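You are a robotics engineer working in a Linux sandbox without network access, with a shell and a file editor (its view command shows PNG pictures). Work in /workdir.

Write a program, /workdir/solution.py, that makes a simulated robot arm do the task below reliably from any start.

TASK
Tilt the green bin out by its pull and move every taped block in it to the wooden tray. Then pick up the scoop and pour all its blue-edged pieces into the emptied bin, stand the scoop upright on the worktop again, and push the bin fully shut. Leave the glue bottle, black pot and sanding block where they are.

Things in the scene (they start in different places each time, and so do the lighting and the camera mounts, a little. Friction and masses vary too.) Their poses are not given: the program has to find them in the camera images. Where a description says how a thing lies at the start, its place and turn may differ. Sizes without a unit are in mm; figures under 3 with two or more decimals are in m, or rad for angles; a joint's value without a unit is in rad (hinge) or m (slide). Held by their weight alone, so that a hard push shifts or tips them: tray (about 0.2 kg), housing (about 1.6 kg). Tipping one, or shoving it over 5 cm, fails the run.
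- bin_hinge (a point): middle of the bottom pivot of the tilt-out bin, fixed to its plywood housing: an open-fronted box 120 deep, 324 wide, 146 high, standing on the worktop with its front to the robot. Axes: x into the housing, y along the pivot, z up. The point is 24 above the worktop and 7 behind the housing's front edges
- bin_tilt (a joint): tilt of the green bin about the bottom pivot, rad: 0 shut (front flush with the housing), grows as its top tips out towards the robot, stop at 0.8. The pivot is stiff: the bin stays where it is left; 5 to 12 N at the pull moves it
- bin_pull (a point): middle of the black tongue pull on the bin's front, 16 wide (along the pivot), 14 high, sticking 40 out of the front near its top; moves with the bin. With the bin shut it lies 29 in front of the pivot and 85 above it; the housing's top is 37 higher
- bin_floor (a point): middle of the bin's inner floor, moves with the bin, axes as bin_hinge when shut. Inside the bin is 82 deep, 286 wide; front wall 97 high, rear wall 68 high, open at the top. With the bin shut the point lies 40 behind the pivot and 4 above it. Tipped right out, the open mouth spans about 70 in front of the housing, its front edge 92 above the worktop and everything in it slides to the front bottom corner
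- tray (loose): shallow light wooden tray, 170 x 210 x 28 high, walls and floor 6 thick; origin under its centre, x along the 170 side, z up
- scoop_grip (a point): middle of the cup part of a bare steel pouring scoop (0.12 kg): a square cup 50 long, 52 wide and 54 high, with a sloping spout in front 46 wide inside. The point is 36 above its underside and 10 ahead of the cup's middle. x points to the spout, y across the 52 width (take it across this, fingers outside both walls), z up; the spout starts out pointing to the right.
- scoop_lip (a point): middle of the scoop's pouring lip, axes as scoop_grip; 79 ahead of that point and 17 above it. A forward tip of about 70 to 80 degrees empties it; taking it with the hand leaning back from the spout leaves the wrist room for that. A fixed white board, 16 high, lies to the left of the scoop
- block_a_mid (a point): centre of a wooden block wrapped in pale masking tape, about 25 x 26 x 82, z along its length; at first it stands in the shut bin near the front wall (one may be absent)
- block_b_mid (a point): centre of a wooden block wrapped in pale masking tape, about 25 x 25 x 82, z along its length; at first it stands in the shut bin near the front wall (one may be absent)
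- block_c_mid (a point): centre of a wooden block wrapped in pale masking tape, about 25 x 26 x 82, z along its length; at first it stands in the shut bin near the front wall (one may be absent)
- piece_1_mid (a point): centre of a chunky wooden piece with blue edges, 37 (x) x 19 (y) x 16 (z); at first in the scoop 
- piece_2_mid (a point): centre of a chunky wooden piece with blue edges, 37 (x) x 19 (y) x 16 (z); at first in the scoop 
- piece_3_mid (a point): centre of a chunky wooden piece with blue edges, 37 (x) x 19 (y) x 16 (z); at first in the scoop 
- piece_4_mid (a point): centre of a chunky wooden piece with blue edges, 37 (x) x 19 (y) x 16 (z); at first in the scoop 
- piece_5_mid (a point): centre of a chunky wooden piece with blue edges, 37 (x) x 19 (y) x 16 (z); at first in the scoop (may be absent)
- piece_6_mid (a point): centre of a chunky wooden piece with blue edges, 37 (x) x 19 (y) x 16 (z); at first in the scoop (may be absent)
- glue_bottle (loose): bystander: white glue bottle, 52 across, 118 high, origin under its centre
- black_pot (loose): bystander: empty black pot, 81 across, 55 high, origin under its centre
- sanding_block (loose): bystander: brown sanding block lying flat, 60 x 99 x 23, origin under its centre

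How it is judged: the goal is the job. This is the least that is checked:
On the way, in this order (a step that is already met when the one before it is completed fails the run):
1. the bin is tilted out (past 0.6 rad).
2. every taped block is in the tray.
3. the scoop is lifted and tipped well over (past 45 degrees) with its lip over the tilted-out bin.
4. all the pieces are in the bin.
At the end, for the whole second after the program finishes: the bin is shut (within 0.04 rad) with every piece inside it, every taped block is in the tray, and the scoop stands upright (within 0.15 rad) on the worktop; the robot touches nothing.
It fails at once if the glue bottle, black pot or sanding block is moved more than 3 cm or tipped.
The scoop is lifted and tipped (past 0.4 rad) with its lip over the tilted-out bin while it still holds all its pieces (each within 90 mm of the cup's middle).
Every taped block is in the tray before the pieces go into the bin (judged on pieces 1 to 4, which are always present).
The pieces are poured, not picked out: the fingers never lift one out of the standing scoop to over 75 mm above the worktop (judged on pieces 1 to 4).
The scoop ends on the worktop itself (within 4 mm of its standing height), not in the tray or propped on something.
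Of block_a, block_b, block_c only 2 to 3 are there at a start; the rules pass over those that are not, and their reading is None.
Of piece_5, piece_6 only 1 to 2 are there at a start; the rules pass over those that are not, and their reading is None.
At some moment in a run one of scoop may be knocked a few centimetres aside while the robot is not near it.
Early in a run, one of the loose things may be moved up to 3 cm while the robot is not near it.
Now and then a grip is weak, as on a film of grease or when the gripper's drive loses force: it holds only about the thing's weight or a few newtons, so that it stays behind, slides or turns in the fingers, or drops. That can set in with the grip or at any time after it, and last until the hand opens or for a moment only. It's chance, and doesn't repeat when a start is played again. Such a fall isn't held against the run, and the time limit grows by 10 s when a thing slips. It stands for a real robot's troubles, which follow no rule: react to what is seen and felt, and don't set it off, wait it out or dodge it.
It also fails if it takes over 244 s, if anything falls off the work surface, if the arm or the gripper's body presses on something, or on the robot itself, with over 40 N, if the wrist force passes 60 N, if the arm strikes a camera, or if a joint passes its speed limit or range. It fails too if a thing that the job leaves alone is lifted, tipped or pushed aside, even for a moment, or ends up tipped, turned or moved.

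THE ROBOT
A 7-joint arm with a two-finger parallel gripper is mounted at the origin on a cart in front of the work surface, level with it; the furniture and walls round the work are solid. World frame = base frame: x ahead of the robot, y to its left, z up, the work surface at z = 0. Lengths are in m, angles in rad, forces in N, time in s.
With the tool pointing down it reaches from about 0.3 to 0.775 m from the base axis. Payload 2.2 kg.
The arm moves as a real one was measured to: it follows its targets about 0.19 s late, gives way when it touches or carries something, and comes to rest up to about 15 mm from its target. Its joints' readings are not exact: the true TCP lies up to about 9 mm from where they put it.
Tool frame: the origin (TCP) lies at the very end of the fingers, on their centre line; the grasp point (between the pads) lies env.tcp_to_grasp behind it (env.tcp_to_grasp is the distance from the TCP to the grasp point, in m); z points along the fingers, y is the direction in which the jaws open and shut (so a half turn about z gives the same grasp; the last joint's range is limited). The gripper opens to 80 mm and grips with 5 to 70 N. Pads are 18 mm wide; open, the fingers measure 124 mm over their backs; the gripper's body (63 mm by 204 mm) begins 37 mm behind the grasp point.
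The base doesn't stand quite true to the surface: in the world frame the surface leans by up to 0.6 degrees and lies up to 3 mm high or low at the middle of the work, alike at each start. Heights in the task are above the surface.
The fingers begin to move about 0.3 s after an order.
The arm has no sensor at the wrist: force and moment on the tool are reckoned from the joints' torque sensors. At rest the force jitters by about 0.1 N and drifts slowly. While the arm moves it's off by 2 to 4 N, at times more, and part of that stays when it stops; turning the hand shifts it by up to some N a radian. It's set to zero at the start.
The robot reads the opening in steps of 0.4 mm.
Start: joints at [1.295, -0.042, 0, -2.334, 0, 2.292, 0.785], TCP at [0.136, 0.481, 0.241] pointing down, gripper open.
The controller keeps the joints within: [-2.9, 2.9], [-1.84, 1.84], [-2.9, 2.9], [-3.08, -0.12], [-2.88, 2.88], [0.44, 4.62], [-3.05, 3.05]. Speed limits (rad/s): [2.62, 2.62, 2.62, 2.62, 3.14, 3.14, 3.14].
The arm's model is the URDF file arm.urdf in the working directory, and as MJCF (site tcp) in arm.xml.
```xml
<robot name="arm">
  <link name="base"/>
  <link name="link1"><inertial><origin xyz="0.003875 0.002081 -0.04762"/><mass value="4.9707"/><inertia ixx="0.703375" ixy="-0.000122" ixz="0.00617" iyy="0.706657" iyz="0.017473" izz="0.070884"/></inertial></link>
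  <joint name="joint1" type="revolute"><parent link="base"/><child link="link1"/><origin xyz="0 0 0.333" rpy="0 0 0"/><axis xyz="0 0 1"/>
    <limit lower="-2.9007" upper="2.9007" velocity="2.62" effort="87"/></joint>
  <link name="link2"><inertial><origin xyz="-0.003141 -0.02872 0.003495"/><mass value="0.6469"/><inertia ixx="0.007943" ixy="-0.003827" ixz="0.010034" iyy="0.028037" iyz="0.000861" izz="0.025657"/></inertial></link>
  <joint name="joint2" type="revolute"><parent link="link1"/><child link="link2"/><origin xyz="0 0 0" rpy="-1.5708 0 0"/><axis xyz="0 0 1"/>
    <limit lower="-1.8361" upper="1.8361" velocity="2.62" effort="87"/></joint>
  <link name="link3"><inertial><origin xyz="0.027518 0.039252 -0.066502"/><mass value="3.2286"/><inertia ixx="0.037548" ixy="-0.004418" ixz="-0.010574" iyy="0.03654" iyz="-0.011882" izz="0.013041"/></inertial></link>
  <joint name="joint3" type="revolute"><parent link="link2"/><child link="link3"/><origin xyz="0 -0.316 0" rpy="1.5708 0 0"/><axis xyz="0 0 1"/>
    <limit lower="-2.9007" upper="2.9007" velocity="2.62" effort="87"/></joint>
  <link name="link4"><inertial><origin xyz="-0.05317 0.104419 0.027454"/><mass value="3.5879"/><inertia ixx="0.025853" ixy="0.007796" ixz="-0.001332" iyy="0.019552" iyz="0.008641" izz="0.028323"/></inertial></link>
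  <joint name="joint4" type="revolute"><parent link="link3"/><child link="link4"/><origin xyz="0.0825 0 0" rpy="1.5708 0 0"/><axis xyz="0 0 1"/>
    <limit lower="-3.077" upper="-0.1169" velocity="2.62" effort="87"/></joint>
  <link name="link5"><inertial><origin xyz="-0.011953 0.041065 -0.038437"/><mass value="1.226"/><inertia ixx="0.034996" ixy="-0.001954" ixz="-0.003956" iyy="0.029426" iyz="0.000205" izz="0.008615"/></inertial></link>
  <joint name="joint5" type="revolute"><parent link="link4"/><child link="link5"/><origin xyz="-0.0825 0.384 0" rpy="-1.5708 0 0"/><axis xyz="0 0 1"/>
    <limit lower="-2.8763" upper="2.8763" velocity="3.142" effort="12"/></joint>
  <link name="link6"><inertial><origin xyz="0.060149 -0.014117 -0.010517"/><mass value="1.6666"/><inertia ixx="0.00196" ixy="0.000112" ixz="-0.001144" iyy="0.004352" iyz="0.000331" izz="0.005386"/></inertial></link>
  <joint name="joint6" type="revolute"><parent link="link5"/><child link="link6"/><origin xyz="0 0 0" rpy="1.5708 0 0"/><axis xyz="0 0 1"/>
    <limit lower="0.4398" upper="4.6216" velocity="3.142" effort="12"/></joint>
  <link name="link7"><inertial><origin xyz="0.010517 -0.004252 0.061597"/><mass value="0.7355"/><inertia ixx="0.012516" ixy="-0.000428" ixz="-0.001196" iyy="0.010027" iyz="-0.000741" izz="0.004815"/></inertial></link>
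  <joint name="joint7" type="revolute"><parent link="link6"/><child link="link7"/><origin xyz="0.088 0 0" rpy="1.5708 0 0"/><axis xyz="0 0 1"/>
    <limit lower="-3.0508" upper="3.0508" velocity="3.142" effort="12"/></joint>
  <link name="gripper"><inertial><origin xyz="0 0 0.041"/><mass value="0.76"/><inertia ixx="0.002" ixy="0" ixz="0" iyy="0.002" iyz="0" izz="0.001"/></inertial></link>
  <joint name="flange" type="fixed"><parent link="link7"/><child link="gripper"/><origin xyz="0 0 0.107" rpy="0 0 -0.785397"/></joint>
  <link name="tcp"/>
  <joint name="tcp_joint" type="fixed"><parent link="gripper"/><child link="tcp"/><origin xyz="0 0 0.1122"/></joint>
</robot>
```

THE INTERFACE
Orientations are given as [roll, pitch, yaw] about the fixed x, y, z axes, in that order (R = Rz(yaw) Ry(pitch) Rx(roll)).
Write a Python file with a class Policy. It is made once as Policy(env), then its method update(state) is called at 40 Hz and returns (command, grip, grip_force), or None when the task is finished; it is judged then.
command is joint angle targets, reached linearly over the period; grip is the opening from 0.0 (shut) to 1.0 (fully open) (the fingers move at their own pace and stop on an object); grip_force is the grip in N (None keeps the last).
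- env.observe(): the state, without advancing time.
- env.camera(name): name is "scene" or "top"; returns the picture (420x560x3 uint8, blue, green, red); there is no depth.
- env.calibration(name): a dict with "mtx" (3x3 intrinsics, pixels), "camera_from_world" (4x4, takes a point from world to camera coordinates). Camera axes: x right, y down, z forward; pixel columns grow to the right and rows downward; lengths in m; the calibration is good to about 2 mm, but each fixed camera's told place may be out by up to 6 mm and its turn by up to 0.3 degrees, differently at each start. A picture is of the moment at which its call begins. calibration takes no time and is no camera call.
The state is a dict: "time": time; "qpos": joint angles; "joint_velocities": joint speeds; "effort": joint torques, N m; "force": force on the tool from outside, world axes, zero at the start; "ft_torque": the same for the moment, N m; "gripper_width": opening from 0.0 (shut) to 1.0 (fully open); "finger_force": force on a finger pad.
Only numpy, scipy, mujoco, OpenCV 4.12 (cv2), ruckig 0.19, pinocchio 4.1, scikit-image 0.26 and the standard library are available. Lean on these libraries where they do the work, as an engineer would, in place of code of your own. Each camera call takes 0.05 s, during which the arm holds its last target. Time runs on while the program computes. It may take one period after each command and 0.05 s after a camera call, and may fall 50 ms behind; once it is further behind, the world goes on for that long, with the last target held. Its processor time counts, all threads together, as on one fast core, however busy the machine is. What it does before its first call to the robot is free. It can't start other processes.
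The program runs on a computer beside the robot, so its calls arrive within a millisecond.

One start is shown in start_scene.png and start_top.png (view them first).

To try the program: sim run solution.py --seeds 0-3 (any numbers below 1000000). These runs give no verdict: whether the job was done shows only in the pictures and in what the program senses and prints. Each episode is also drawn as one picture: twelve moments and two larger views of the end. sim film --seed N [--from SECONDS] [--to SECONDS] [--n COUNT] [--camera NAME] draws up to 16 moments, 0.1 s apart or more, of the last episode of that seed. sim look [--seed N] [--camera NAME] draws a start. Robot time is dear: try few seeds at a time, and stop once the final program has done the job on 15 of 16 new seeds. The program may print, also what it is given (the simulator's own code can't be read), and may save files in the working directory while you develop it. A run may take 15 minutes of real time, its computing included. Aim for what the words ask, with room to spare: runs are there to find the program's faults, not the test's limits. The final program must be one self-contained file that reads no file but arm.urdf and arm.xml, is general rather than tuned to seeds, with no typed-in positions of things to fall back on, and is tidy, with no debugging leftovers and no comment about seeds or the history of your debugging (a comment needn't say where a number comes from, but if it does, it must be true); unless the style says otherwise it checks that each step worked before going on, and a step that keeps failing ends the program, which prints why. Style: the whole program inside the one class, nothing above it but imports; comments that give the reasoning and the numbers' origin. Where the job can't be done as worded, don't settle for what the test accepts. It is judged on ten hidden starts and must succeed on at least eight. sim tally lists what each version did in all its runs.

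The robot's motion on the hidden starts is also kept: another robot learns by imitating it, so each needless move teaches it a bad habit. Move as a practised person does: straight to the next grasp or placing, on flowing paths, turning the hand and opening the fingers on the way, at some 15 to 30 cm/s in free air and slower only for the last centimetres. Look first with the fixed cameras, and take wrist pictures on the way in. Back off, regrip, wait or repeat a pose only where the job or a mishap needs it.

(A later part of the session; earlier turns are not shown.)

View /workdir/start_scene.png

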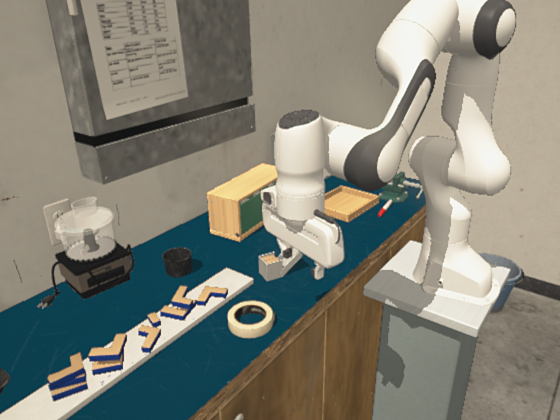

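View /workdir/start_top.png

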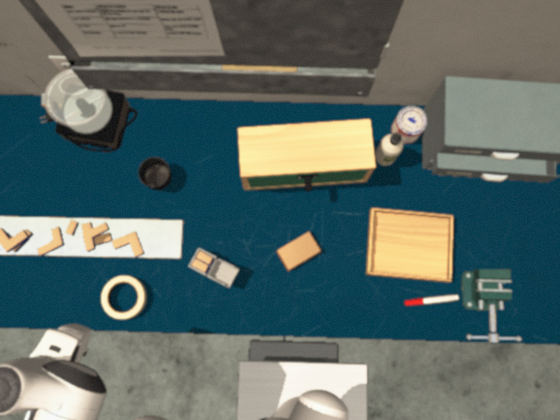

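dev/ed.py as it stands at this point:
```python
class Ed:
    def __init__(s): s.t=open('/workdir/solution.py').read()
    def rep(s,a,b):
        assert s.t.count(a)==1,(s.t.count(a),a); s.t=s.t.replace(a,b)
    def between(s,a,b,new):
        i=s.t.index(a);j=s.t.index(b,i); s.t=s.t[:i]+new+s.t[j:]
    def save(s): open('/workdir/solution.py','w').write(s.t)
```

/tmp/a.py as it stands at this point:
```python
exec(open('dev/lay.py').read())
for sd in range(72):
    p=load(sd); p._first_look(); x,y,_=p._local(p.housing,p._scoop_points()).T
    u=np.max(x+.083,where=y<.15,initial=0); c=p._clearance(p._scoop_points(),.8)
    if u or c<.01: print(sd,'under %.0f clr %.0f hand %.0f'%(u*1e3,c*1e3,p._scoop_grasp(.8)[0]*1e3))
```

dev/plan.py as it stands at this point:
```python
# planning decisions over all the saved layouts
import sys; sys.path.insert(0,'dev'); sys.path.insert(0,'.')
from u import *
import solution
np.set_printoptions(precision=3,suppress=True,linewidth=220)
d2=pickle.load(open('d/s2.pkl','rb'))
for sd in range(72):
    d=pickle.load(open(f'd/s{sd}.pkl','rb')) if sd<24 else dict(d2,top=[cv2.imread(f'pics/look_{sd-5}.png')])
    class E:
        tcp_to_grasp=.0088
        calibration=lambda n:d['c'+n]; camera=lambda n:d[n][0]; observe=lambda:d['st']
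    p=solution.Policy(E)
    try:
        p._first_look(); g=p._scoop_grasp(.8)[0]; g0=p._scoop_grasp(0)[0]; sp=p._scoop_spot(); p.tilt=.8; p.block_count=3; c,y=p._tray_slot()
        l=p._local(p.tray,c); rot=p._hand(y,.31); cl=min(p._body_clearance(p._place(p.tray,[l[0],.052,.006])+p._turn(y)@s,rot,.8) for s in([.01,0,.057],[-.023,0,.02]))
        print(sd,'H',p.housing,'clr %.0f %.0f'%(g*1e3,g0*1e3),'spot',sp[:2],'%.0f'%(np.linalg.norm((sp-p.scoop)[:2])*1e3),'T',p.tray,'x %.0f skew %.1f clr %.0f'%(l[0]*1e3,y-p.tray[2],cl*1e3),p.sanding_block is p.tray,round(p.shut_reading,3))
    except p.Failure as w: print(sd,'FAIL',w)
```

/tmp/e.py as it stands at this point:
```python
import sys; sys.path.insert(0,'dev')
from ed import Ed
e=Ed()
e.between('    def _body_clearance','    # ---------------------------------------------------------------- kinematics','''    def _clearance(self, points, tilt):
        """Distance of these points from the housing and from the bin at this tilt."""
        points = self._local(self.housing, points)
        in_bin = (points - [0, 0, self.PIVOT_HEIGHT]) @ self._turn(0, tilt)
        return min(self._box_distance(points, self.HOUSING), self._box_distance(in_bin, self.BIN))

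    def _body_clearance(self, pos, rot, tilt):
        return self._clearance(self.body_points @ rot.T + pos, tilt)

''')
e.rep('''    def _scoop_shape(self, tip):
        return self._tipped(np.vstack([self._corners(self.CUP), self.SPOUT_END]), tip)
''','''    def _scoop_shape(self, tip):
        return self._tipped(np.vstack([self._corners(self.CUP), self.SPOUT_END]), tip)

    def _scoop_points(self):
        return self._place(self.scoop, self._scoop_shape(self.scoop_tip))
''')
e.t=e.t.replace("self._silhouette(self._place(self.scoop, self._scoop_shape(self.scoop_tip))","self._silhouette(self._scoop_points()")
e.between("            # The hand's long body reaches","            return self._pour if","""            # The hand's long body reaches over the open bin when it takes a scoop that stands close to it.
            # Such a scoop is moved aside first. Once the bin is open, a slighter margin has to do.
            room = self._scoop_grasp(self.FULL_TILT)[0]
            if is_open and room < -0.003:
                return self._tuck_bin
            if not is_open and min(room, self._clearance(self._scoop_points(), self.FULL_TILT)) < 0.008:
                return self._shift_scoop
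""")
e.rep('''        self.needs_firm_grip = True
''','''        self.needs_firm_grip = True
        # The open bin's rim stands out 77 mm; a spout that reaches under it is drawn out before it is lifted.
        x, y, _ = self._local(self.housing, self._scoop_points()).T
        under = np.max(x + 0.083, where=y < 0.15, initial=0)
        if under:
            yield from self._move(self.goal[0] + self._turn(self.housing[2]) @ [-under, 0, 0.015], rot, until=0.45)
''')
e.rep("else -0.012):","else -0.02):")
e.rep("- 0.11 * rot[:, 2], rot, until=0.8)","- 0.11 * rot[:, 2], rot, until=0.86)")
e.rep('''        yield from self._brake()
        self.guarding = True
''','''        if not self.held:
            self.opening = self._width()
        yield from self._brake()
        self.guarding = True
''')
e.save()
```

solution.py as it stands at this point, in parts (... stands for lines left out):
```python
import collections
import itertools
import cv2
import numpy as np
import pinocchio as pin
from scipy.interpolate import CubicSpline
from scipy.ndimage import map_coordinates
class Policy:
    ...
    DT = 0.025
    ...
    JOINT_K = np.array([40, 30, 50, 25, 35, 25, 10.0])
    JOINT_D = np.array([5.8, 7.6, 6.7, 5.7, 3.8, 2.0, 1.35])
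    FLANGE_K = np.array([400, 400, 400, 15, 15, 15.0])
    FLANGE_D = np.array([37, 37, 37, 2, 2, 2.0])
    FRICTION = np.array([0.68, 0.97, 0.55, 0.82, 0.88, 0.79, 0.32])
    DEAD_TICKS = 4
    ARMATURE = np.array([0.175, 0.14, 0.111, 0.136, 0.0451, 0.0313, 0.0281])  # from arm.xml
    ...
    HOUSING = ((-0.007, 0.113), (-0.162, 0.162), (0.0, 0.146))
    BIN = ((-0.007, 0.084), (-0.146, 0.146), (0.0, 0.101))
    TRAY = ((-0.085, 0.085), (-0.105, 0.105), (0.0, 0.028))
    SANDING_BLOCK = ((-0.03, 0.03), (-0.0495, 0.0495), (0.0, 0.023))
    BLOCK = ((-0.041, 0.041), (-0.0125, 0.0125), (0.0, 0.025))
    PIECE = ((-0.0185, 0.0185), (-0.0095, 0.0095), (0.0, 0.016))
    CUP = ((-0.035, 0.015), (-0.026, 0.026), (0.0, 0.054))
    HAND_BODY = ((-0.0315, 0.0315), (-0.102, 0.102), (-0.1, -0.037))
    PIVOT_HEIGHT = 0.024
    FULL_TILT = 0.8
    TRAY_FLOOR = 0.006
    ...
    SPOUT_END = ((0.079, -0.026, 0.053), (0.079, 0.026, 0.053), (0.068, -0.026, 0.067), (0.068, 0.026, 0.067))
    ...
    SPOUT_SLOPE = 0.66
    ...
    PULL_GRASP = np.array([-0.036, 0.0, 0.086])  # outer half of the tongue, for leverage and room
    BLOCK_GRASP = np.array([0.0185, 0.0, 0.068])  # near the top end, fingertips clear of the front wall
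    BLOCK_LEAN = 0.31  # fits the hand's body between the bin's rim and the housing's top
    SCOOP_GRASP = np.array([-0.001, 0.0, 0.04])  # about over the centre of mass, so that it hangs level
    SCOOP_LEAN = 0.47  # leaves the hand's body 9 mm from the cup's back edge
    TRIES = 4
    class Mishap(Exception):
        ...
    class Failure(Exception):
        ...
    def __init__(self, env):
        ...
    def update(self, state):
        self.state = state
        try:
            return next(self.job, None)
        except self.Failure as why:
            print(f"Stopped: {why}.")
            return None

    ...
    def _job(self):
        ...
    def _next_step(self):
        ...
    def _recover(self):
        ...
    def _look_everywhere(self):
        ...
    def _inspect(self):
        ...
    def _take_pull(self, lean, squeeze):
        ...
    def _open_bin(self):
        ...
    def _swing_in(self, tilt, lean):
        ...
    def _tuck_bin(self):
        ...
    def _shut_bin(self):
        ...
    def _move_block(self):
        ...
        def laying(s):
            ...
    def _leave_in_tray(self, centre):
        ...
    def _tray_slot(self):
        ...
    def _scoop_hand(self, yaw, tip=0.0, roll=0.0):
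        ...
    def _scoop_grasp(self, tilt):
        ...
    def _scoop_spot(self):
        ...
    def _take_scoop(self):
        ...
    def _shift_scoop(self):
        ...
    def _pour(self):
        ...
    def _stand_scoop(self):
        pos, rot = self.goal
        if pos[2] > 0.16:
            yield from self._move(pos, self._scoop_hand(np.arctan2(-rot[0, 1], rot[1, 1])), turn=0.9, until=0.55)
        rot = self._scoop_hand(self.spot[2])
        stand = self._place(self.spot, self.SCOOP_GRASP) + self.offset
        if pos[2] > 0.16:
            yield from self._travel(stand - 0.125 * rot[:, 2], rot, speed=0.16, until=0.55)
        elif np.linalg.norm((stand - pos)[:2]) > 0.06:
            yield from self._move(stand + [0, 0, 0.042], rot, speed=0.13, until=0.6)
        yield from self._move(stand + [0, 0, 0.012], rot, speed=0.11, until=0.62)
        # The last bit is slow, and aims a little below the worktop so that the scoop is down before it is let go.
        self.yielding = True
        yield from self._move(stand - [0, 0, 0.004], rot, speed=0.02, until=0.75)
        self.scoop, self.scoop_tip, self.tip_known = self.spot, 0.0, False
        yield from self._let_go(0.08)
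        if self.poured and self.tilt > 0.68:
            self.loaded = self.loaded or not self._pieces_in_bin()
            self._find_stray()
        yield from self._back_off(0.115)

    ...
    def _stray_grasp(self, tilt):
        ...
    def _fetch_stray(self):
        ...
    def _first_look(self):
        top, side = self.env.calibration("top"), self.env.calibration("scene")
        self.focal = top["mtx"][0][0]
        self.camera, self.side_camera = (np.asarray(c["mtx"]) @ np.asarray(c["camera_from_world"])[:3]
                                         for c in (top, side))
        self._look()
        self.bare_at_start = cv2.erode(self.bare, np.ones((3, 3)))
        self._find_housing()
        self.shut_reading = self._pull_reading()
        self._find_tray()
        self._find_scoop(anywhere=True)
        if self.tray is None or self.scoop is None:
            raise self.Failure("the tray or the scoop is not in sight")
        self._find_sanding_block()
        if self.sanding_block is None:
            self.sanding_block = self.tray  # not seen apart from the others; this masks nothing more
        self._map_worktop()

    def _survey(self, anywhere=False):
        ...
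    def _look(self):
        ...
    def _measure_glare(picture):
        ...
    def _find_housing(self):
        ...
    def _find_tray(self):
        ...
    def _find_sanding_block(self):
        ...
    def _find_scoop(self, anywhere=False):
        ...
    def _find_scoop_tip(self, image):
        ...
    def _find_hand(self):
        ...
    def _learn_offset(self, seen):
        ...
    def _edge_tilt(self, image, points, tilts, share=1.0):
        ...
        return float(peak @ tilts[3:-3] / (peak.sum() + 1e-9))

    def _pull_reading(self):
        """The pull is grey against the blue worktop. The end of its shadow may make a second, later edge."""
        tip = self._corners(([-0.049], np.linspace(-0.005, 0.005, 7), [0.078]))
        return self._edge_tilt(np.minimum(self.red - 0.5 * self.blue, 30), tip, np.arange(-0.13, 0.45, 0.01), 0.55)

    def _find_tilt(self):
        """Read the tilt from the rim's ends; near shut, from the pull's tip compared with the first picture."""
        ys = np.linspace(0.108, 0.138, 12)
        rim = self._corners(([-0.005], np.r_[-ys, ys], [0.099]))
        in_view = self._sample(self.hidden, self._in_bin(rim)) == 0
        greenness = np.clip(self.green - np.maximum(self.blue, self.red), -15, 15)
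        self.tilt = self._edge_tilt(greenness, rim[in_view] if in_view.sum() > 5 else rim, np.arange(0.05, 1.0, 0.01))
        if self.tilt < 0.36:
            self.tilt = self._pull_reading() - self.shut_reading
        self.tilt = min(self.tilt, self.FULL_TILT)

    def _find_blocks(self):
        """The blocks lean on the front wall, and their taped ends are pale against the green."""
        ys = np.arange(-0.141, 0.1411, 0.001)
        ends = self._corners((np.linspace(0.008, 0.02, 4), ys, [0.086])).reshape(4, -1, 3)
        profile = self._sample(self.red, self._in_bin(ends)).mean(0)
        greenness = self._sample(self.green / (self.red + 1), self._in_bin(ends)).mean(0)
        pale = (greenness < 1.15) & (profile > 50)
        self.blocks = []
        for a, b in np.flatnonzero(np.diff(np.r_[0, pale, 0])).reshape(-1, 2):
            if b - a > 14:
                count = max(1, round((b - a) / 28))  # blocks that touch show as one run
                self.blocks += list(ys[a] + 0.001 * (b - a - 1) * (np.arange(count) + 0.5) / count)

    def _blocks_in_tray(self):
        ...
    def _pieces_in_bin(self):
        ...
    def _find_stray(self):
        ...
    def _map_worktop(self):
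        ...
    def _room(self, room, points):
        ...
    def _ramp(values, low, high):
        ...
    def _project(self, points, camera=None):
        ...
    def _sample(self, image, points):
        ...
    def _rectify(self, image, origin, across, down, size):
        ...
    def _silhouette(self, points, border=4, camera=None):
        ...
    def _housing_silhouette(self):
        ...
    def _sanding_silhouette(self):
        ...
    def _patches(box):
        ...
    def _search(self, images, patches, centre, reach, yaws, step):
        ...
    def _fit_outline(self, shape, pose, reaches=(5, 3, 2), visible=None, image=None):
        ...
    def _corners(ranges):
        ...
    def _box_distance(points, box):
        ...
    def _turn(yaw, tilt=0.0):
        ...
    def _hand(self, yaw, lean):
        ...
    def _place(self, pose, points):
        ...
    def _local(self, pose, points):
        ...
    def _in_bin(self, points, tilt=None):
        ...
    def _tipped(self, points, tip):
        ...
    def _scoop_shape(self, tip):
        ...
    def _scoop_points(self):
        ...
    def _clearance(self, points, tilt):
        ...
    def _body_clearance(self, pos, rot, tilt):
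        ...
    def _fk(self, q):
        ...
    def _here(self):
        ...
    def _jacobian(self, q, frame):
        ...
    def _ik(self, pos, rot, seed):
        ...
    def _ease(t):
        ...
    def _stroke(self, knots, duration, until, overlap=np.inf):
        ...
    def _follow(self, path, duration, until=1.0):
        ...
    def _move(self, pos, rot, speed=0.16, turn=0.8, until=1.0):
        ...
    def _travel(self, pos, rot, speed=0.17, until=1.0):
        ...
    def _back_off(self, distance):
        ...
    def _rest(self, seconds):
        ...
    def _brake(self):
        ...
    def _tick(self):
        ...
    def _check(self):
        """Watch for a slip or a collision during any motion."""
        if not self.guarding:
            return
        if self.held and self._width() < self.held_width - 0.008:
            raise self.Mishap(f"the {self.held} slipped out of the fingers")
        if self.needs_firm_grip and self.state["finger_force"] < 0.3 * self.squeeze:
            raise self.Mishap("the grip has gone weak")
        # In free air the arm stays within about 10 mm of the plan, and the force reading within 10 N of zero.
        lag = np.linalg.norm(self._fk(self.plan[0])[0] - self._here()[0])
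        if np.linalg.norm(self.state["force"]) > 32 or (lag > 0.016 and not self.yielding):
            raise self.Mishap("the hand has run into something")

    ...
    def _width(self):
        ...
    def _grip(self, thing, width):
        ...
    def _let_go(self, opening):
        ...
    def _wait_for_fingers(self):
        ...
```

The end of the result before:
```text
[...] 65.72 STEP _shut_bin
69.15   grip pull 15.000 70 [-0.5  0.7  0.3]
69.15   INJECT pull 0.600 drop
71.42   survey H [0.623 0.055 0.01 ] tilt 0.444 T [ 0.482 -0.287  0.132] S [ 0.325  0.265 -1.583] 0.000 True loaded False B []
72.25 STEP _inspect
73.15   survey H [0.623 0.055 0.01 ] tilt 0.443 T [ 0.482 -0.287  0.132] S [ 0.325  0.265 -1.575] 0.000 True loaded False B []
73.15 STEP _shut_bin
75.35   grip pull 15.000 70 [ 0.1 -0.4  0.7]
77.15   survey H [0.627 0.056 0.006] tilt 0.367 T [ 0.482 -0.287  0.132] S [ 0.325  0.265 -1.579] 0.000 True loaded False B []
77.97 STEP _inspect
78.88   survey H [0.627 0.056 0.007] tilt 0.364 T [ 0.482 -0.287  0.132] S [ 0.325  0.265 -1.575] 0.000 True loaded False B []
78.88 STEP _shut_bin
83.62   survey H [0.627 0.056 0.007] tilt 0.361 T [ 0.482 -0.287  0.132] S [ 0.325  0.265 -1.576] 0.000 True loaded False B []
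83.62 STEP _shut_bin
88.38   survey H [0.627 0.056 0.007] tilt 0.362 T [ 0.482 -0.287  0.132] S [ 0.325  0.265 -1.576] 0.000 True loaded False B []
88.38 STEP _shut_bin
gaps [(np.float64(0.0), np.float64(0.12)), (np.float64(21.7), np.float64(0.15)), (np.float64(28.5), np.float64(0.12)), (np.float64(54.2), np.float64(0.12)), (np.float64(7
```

```bash
cd /workdir && cat > /tmp/e.py <<'E'
import sys; sys.path.insert(0,'dev')
from ed import Ed
e=Ed()
e.between('    def _find_tilt','    def _find_blocks','''    def _rim_reading(self):
        """The green ends at the rim; but near shut the camera sees the bin's front, and it ends at the foot of that."""
        ys = np.linspace(0.108, 0.138, 12)
        rim = self._corners(([-0.005], np.r_[-ys, ys], [0.099]))
        in_view = self._sample(self.hidden, self._in_bin(rim)) == 0
        greenness = np.clip(self.green - np.maximum(self.blue, self.red), -15, 15)
        return self._edge_tilt(greenness, rim[in_view] if in_view.sum() > 5 else rim, np.arange(0.05, 1.0, 0.01))

    def _find_tilt(self):
        """Read the tilt from the rim's ends; near shut, from the pull's tip compared with the first picture."""
        self.tilt = min(self._rim_reading(), self.FULL_TILT)
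        if self.tilt < self.rim_when_shut + 0.05:
            self.tilt = self._pull_reading() - self.pull_when_shut

''')
e.rep("self.shut_reading = self._pull_reading()","self.rim_when_shut, self.pull_when_shut = self._rim_reading(), self._pull_reading()")
e.save()
E
python3 /tmp/e.py; sed -i 's/shut_reading/pull_when_shut/' dev/plan.py; cat > /tmp/a.py <<'E'
exec(open('dev/lay.py').read())
r=[]
for sd in range(72):
    p=load(sd); p._first_look(); r.append(p.rim_when_shut)
print(np.array(r).reshape(-1,12))
for f in ['d/r3.pkl','d/r14.pkl','d/r15.pkl','d/r13.pkl','d/r71.pkl']:
    d=pickle.load(open(f,'rb')); pics=[q for q in d['pics'] if q['cam']=='top']; cur=[pics[0]]
    class E:
        tcp_to_grasp=.0088
        calibration=lambda n:d['c'+n]; camera=lambda n:cur[0]['im']; observe=lambda:cur[0]['st']
    p=solution.Policy(E); p._first_look(); o=[]
    for q in pics[1:]:
        cur[0]=q; p._look(); p._find_housing(); p._find_tilt(); o.append((q['t'],p._rim_reading(),p._pull_reading()-p.pull_when_shut))
    print(f,round(p.rim_when_shut,3)); print(np.array(o).T.round(2)[:,-12:])
E
python3 /tmp/a.py; python3 dev/an.py 14 41.8 43.2 3
```

View /workdir/d/m_14.png

```text
[[0.221 0.255 0.239 0.244 0.25  0.258 0.217 0.236 0.232 0.262 0.246 0.215]
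 [0.249 0.228 0.226 0.347 0.228 0.208 0.223 0.225 0.233 0.277 0.224 0.234]
 [0.241 0.289 0.235 0.274 0.275 0.202 0.262 0.263 0.263 0.227 0.221 0.255]
 [0.254 0.255 0.322 0.254 0.312 0.261 0.251 0.259 0.246 0.236 0.261 0.289]
 [0.21  0.259 0.249 0.228 0.23  0.214 0.246 0.294 0.252 0.261 0.216 0.209]
 [0.236 0.331 0.236 0.245 0.242 0.225 0.223 0.201 0.257 0.207 0.22  0.305]]
d/r3.pkl 0.244
[[13.08 19.38 22.32 24.2  29.55 34.15 37.58 38.48 40.85 41.62 43.05 43.05]
 [ 0.75  0.75  0.75  0.75  0.76  0.75  0.77  0.77  0.44  0.45  0.44  0.44]
 [ 0.31  0.32  0.32  0.32  0.05  0.32  0.37  0.47  0.05  0.05  0.02  0.03]]
d/r14.pkl 0.227
[[37.01 40.46 44.11 45.51 55.51 59.61 61.91 63.63 66.78 68.46 70.18 70.18]
 [ 0.77  0.77  0.77  0.77  0.77  0.77  0.37  0.36  0.37  0.25  0.23  0.23]
 [ 0.35  0.36  0.36  0.36  0.36  0.36  0.05  0.2  -0.04  0.05 -0.    0.  ]]
d/r15.pkl 0.347
[[52.85 54.25 65.03 69.15 71.42 73.15 75.35 77.15 78.88 83.62 88.38 88.38]
 [ 0.78  0.78  0.78  0.78  0.44  0.44  0.44  0.37  0.36  0.36  0.36  0.36]
 [ 0.34  0.34  0.35  0.41  0.05  0.42  0.03  0.05 -0.01 -0.01 -0.01 -0.01]]
d/r13.pkl 0.228
[[ 9.68 11.68 14.28 17.42 21.7  25.9  30.18 40.7  45.02 47.38 49.1  49.1 ]
 [ 0.23  0.82  0.82  0.82  0.82  0.82  0.82  0.82  0.81  0.24  0.23  0.23]
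 [ 0.05  0.4   0.37  0.4   0.47  0.4   0.39 -0.01 -0.02  0.05  0.   -0.  ]]
d/r71.pkl 0.3
[[ 9.07 12.48 15.98 19.5  23.15 26.85 29.95 40.17 44.48 46.82 48.55 48.55]
 [ 0.79  0.78  0.79  0.78  0.77  0.79  0.77  0.77  0.79  0.3   0.3   0.31]
 [ 0.39  0.29  0.04  0.37  0.04  0.36  0.34  0.3   0.04  0.04 -0.02 -0.01]]
41.81 [452.2 196.2  41.1] [-0.3 -0.3  1.1] F [ 0.1 -0.1  1.4] M [ 6.5 -1.1  0.1] push [0. 0. 0.] w 77.7 ff 0.0 0 ['_grip', '_grip']
41.88 [452.2 196.2  41.1] [-0.3 -0.3  1.1] F [ 0.2 -0.3  1.2] M [ 6.5 -1.1  0. ] push [0. 0. 0.] w 71.5 ff 0.0 1 ['_grip', '_grip']
41.96 [452.2 196.2  41.1] [-0.3 -0.3  1.1] F [ 0.1 -0.6  0.8] M [ 6.7 -1.6  0.4] push [0. 0. 0.] w 64.6 ff 0.0 1 ['_grip', '_grip']
42.03 [452.2 196.2  41.1] [-0.3 -0.3  1.1] F [0.2 0.1 0.8] M [ 6.3 -1.5 -0.2] push [0. 0. 0.] w 56.9 ff 0.0 1 ['_grip', '_grip']
42.11 [452.2 196.2  41.1] [-0.3 -0.3  1.1] F [0.1 0.3 1.4] M [ 4.5 -1.9 -0.2] push [0. 0. 0.] w 51.4 ff 39.8 1 ['_grip', '_grip']
42.18 [452.2 196.2  41.1] [-0.3 -0.3  1.1] F [-0.4  0.6  0.9] M [ 6.2 -1.4 -0.7] push [0. 0. 0.] w 51.4 ff 39.8 0 ['_move', '_pour']
42.26 [452.2 196.2  41.1] [-0.3 -0.3  1.1] F [-0.3  0.1  1.5] M [ 4.5 -1.7  0. ] push [0. 0. 0.] w 51.4 ff 40.4 0 ['_move', '_pour']
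42.33 [452.3 196.2  41.2] [-0.3 -0.5  0.7] F [ 0.5  0.6 -0.1] M [ 5.8 -2.  -1.2] push [0. 0. 0.] w 51.8 ff 5.9 1 ['_brake', '_recover']
42.41 [452.5 196.7  42.4] [-0.5 -1.1 -0.2] F [-0.   0.8 -0.9] M [ 5.4 -2.  -1.4] push [0. 0. 0.] w 51.8 ff 5.1 1 ['_brake', '_recover']
42.48 [453.  198.   44.7] [-0.4 -1.1 -0.8] F [ 0.8  1.  -3.1] M [ 6.7 -4.  -1.2] push [0. 0. 0.] w 51.4 ff 40.0 1 ['_brake', '_recover']
42.56 [453.6 199.4  46.4] [-0.2 -0.7 -1.3] F [ 0.3 -0.6 -3.1] M [ 7.7 -4.6  0.7] push [0. 0. 0.] w 51.4 ff 40.0 1 ['_brake', '_recover']
42.63 [453.7 199.7  46.7] [-0.2 -0.7 -1.6] F [-0.9 -0.8 -3.4] M [ 7.4 -4.5  0.6] push [0. 0. 0.] w 51.4 ff 40.0 1 ['_brake', '_recover']
42.71 [453.6 199.7  46.6] [-0.2 -0.6 -1.4] F [-0.3  0.1 -2.4] M [ 7.8 -3.8  0.2] push [0. 0. 0.] w 51.4 ff 40.0 1 ['_brake', '_recover']
42.78 [453.4 199.4  46. ] [-0.2 -0.3 -1.1] F [-0.7 -0.8 -2.6] M [ 7.7 -4.2  0.8] push [0. 0. 0.] w 51.4 ff 40.0 1 ['_brake', '_recover']
42.86 [453.2 199.2  45.3] [-0.4 -0.2 -1.1] F [-0.7 -0.2 -3.1] M [ 7.8 -4.2  0.4] push [0. 0. 0.] w 51.4 ff 40.0 1 ['_move', '_stand_scoop']
42.93 [453.2 199.2  45.3] [-0.4 -0.2 -1.1] F [-1.   0.  -3.7] M [ 7.4 -4.9  0.1] push [0. 0. 0.] w 51.4 ff 40.0 1 ['_move', '_stand_scoop']
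43.01 [453.2 199.2  45.3] [-0.3 -0.1 -1.3] F [-1.3 -0.4 -3.1] M [ 7.8 -5.1  0.8] push [0. 0. 0.] w 51.4 ff 40.0 1 ['_move', '_stand_scoop']
43.08 [452.9 199.   45.4] [-0.5  0.1 -1.8] F [-0.4 -0.5 -3.1] M [ 7.7 -4.7  0.7] push [0. 0. 0.] w 51.4 ff 40.0 1 ['_move', '_stand_scoop']
43.16 [452.2 198.6  46. ] [-1.   0.3 -2.3] F [-0.1  1.5 -2.4] M [ 6.9 -3.6 -1.3] push [0. 0. 0.] w 51.4 ff 40.0 1 ['_move', '_stand_scoop']
```

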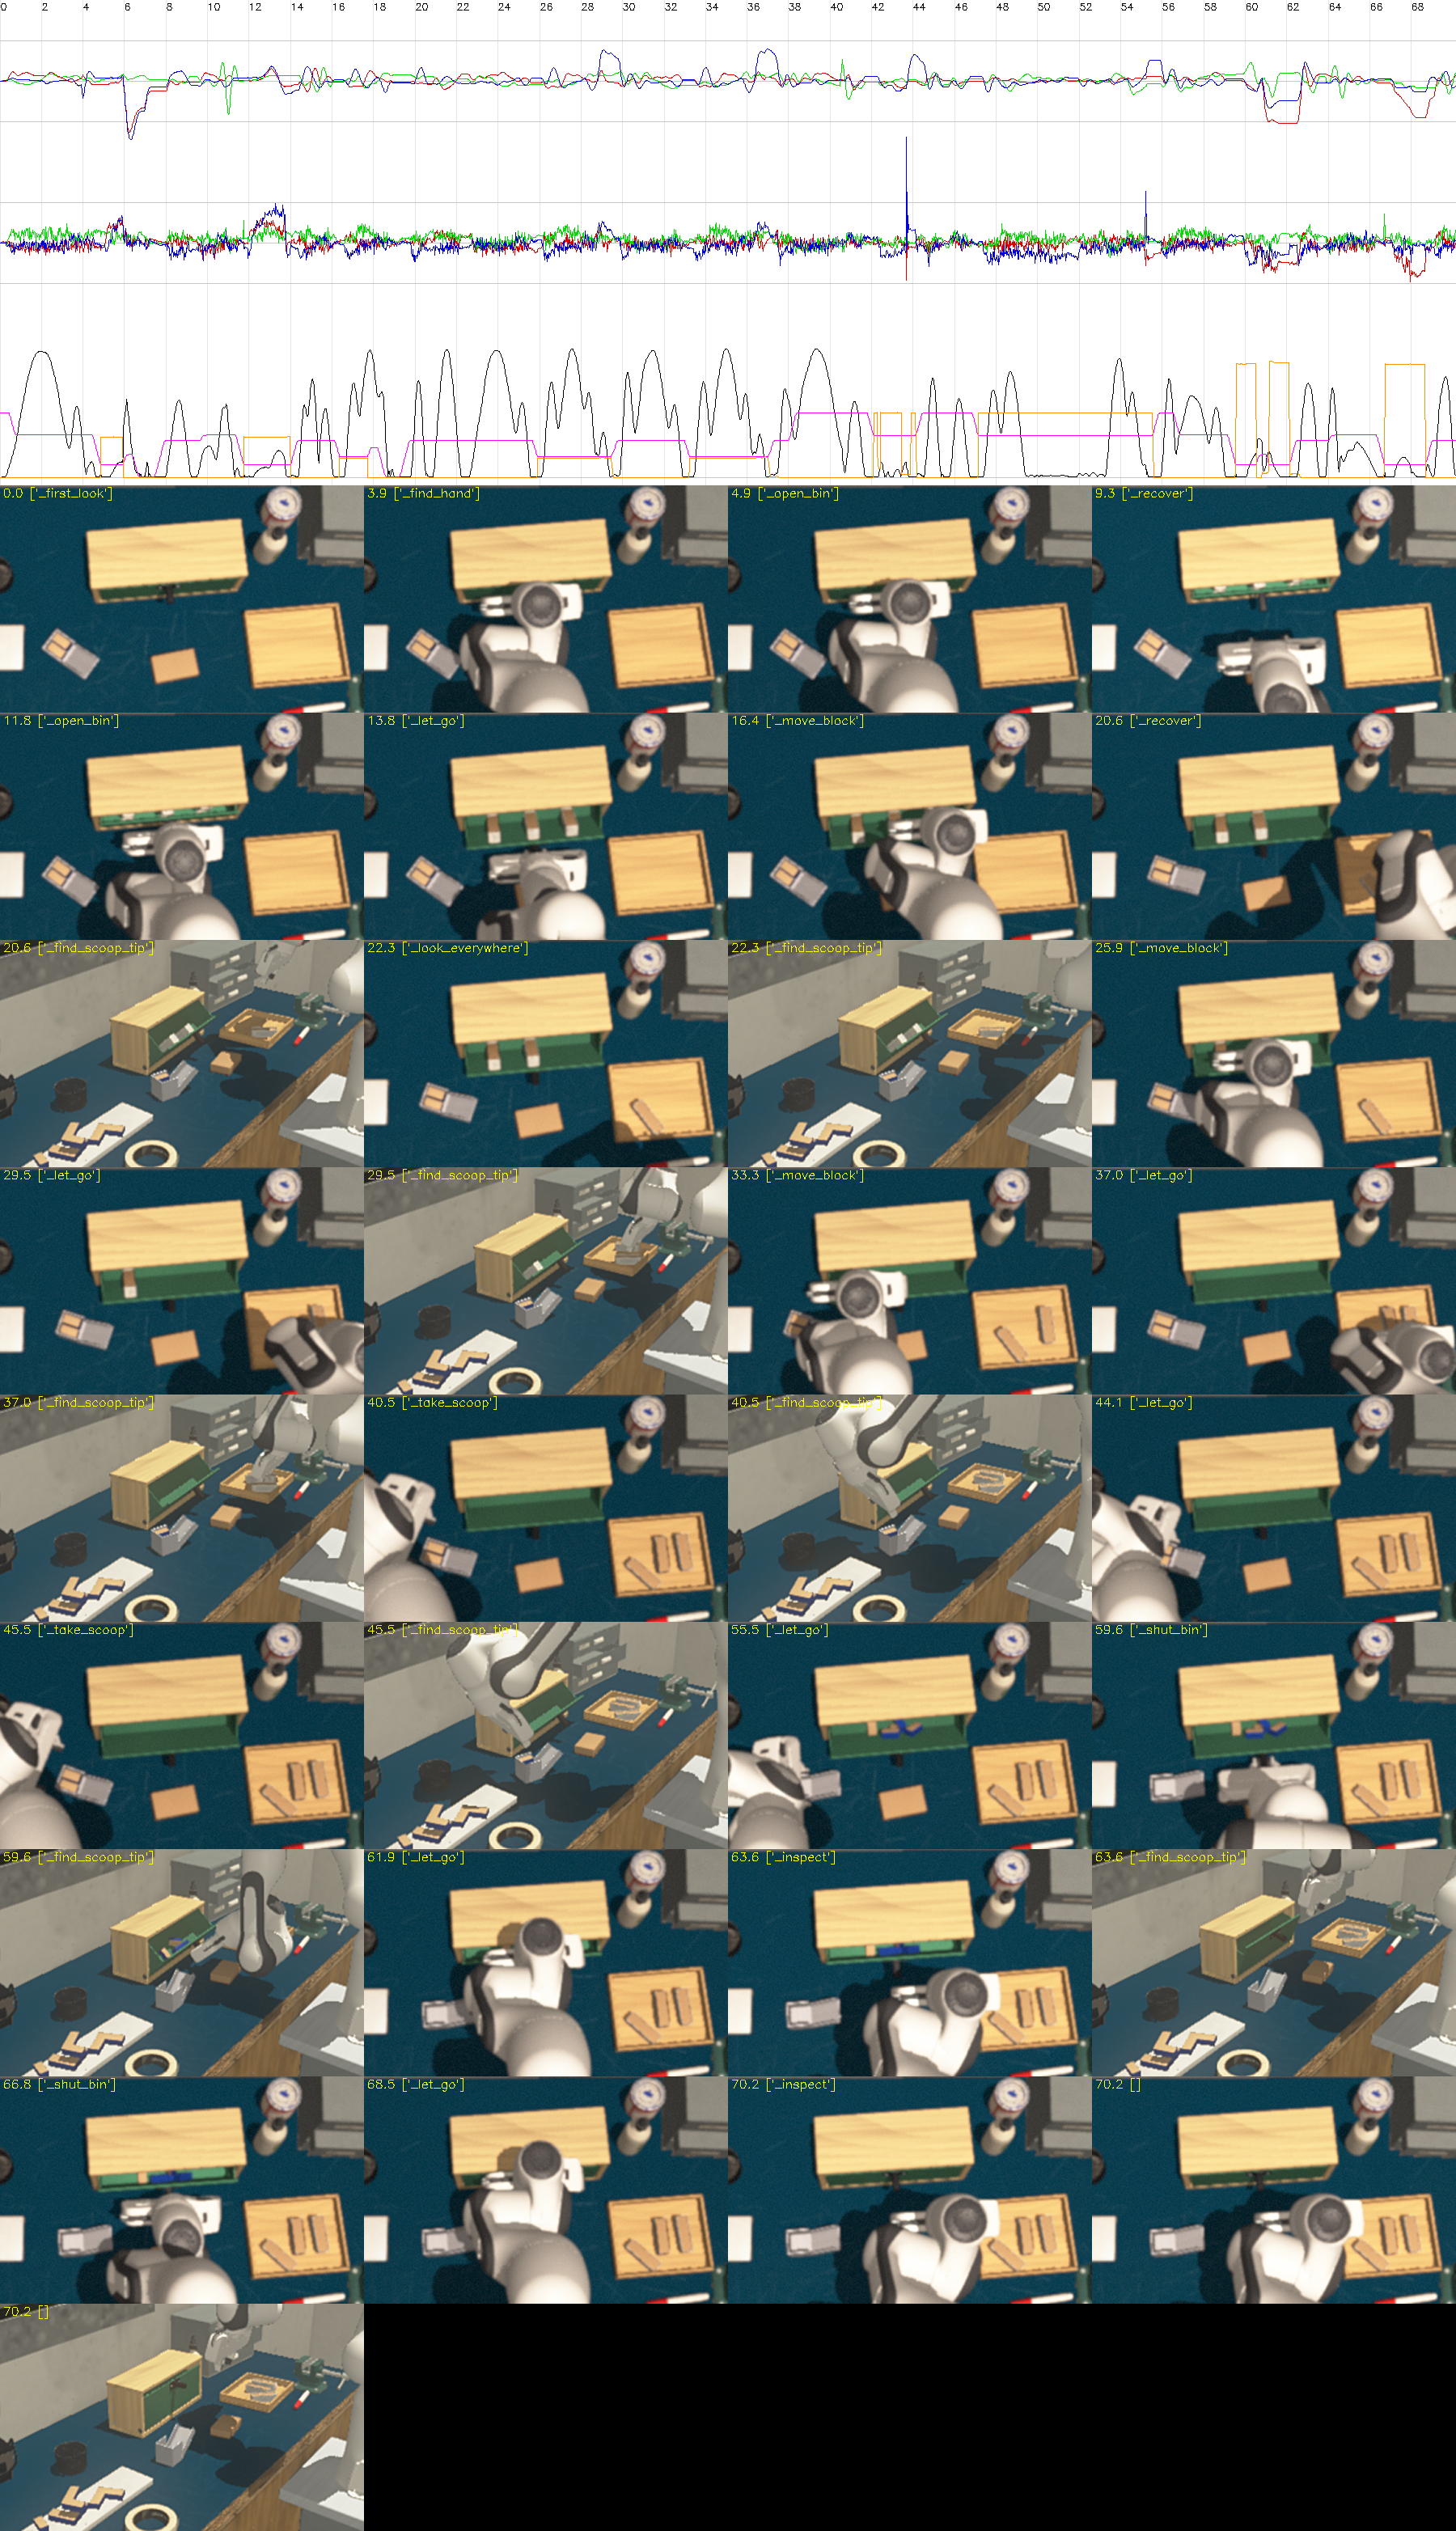

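```bash
cd /workdir && cat > /tmp/e.py <<'E'
import sys; sys.path.insert(0,'dev')
from ed import Ed
e=Ed()
e.rep("self.red), -15, 15)","self.red), 0, 15)")
e.rep('''        yield from self._move(stand + [0, 0, 0.012], rot, speed=0.11, until=0.62)
''','''        if self.goal[0][2] > stand[2] + 0.015:
            yield from self._move(stand + [0, 0, 0.012], rot, speed=0.11, until=0.62)
''')
e.rep('''        if np.linalg.norm(self.state["force"]) > 32 or''','''        if min(self.forces) > 28 or''')
e.rep('''        self.state = state
''','''        self.state = state
        self.forces.append(np.linalg.norm(state["force"]))
''')
e.rep('''        self.guarding = True
        self.needs_firm_grip = False
''','''        self.forces = collections.deque(maxlen=2)  # one high reading alone is just the click of a touchdown
        self.guarding = True
        self.needs_firm_grip = False
''')
e.save()
E
python3 /tmp/e.py; python3 /tmp/a.py; sim film --seed 3 --from 34 --to 42 --n 8 --camera scene
```

```text
[[0.217 0.246 0.229 0.24  0.242 0.247 0.216 0.229 0.223 0.253 0.241 0.21 ]
 [0.243 0.227 0.217 0.267 0.221 0.198 0.216 0.223 0.221 0.275 0.215 0.224]
 [0.235 0.28  0.227 0.264 0.267 0.197 0.257 0.254 0.251 0.226 0.221 0.253]
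 [0.248 0.242 0.226 0.248 0.304 0.251 0.249 0.251 0.236 0.229 0.255 0.281]
 [0.2   0.256 0.241 0.221 0.229 0.21  0.248 0.285 0.244 0.254 0.214 0.206]
 [0.232 0.261 0.225 0.239 0.231 0.22  0.215 0.189 0.25  0.201 0.221 0.228]]
d/r3.pkl 0.24
[[13.08 19.38 22.32 24.2  29.55 34.15 37.58 38.48 40.85 41.62 43.05 43.05]
 [ 0.74  0.74  0.74  0.74  0.75  0.74  0.76  0.76  0.44  0.44  0.43  0.43]
 [ 0.31  0.32  0.32  0.32  0.05  0.32  0.37  0.47  0.05  0.05  0.02  0.03]]
d/r14.pkl 0.218
[[37.01 40.46 44.11 45.51 55.51 59.61 61.91 63.63 66.78 68.46 70.18 70.18]
 [ 0.76  0.76  0.76  0.76  0.76  0.76  0.35  0.35  0.35  0.24  0.22  0.22]
 [ 0.35  0.36  0.36  0.36  0.36  0.36  0.05  0.2  -0.04  0.05 -0.    0.  ]]
d/r15.pkl 0.271
[[52.85 54.25 65.03 69.15 71.42 73.15 75.35 77.15 78.88 83.62 88.38 88.38]
 [ 0.77  0.77  0.77  0.78  0.44  0.44  0.43  0.3   0.28  0.28  0.28  0.28]
 [ 0.34  0.34  0.35  0.41  0.05  0.42  0.03  0.05 -0.01 -0.01 -0.01 -0.01]]
d/r13.pkl 0.227
[[ 9.68 11.68 14.28 17.42 21.7  25.9  30.18 40.7  45.02 47.38 49.1  49.1 ]
 [ 0.23  0.81  0.8   0.8   0.8   0.8   0.8   0.8   0.8   0.24  0.23  0.23]
 [ 0.05  0.4   0.37  0.4   0.47  0.4   0.39 -0.01 -0.02  0.05  0.   -0.  ]]
d/r71.pkl 0.224
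[[ 9.07 12.48 15.98 19.5  23.15 26.85 29.95 40.17 44.48 46.82 48.55 48.55]
 [ 0.79  0.77  0.79  0.77  0.77  0.79  0.76  0.77  0.78  0.29  0.22  0.22]
 [ 0.39  0.29  0.04  0.37  0.04  0.36  0.34  0.3   0.04  0.04 -0.02 -0.01]]
picture: /workdir/pics/part_4_3.png
```

View /workdir/pics/part_4_3.png

```bash
cd /workdir && cat > /tmp/b.py <<'E'
exec(open('dev/lay.py').read())
o=[]
for sd in range(72):
    p=load(sd); v=p.im[90:310,110:470].copy(); v=cv2.resize(v,None,fx=.62,fy=.62,interpolation=cv2.INTER_AREA); cv2.putText(v,str(sd),(2,12),0,.4,(0,255,255)); o.append(v)
cv2.imwrite('d/m2.png',np.vstack([np.hstack(o[i:i+8]) for i in range(0,72,8)]))
E
python3 /tmp/b.py
```

View /workdir/d/m2.png

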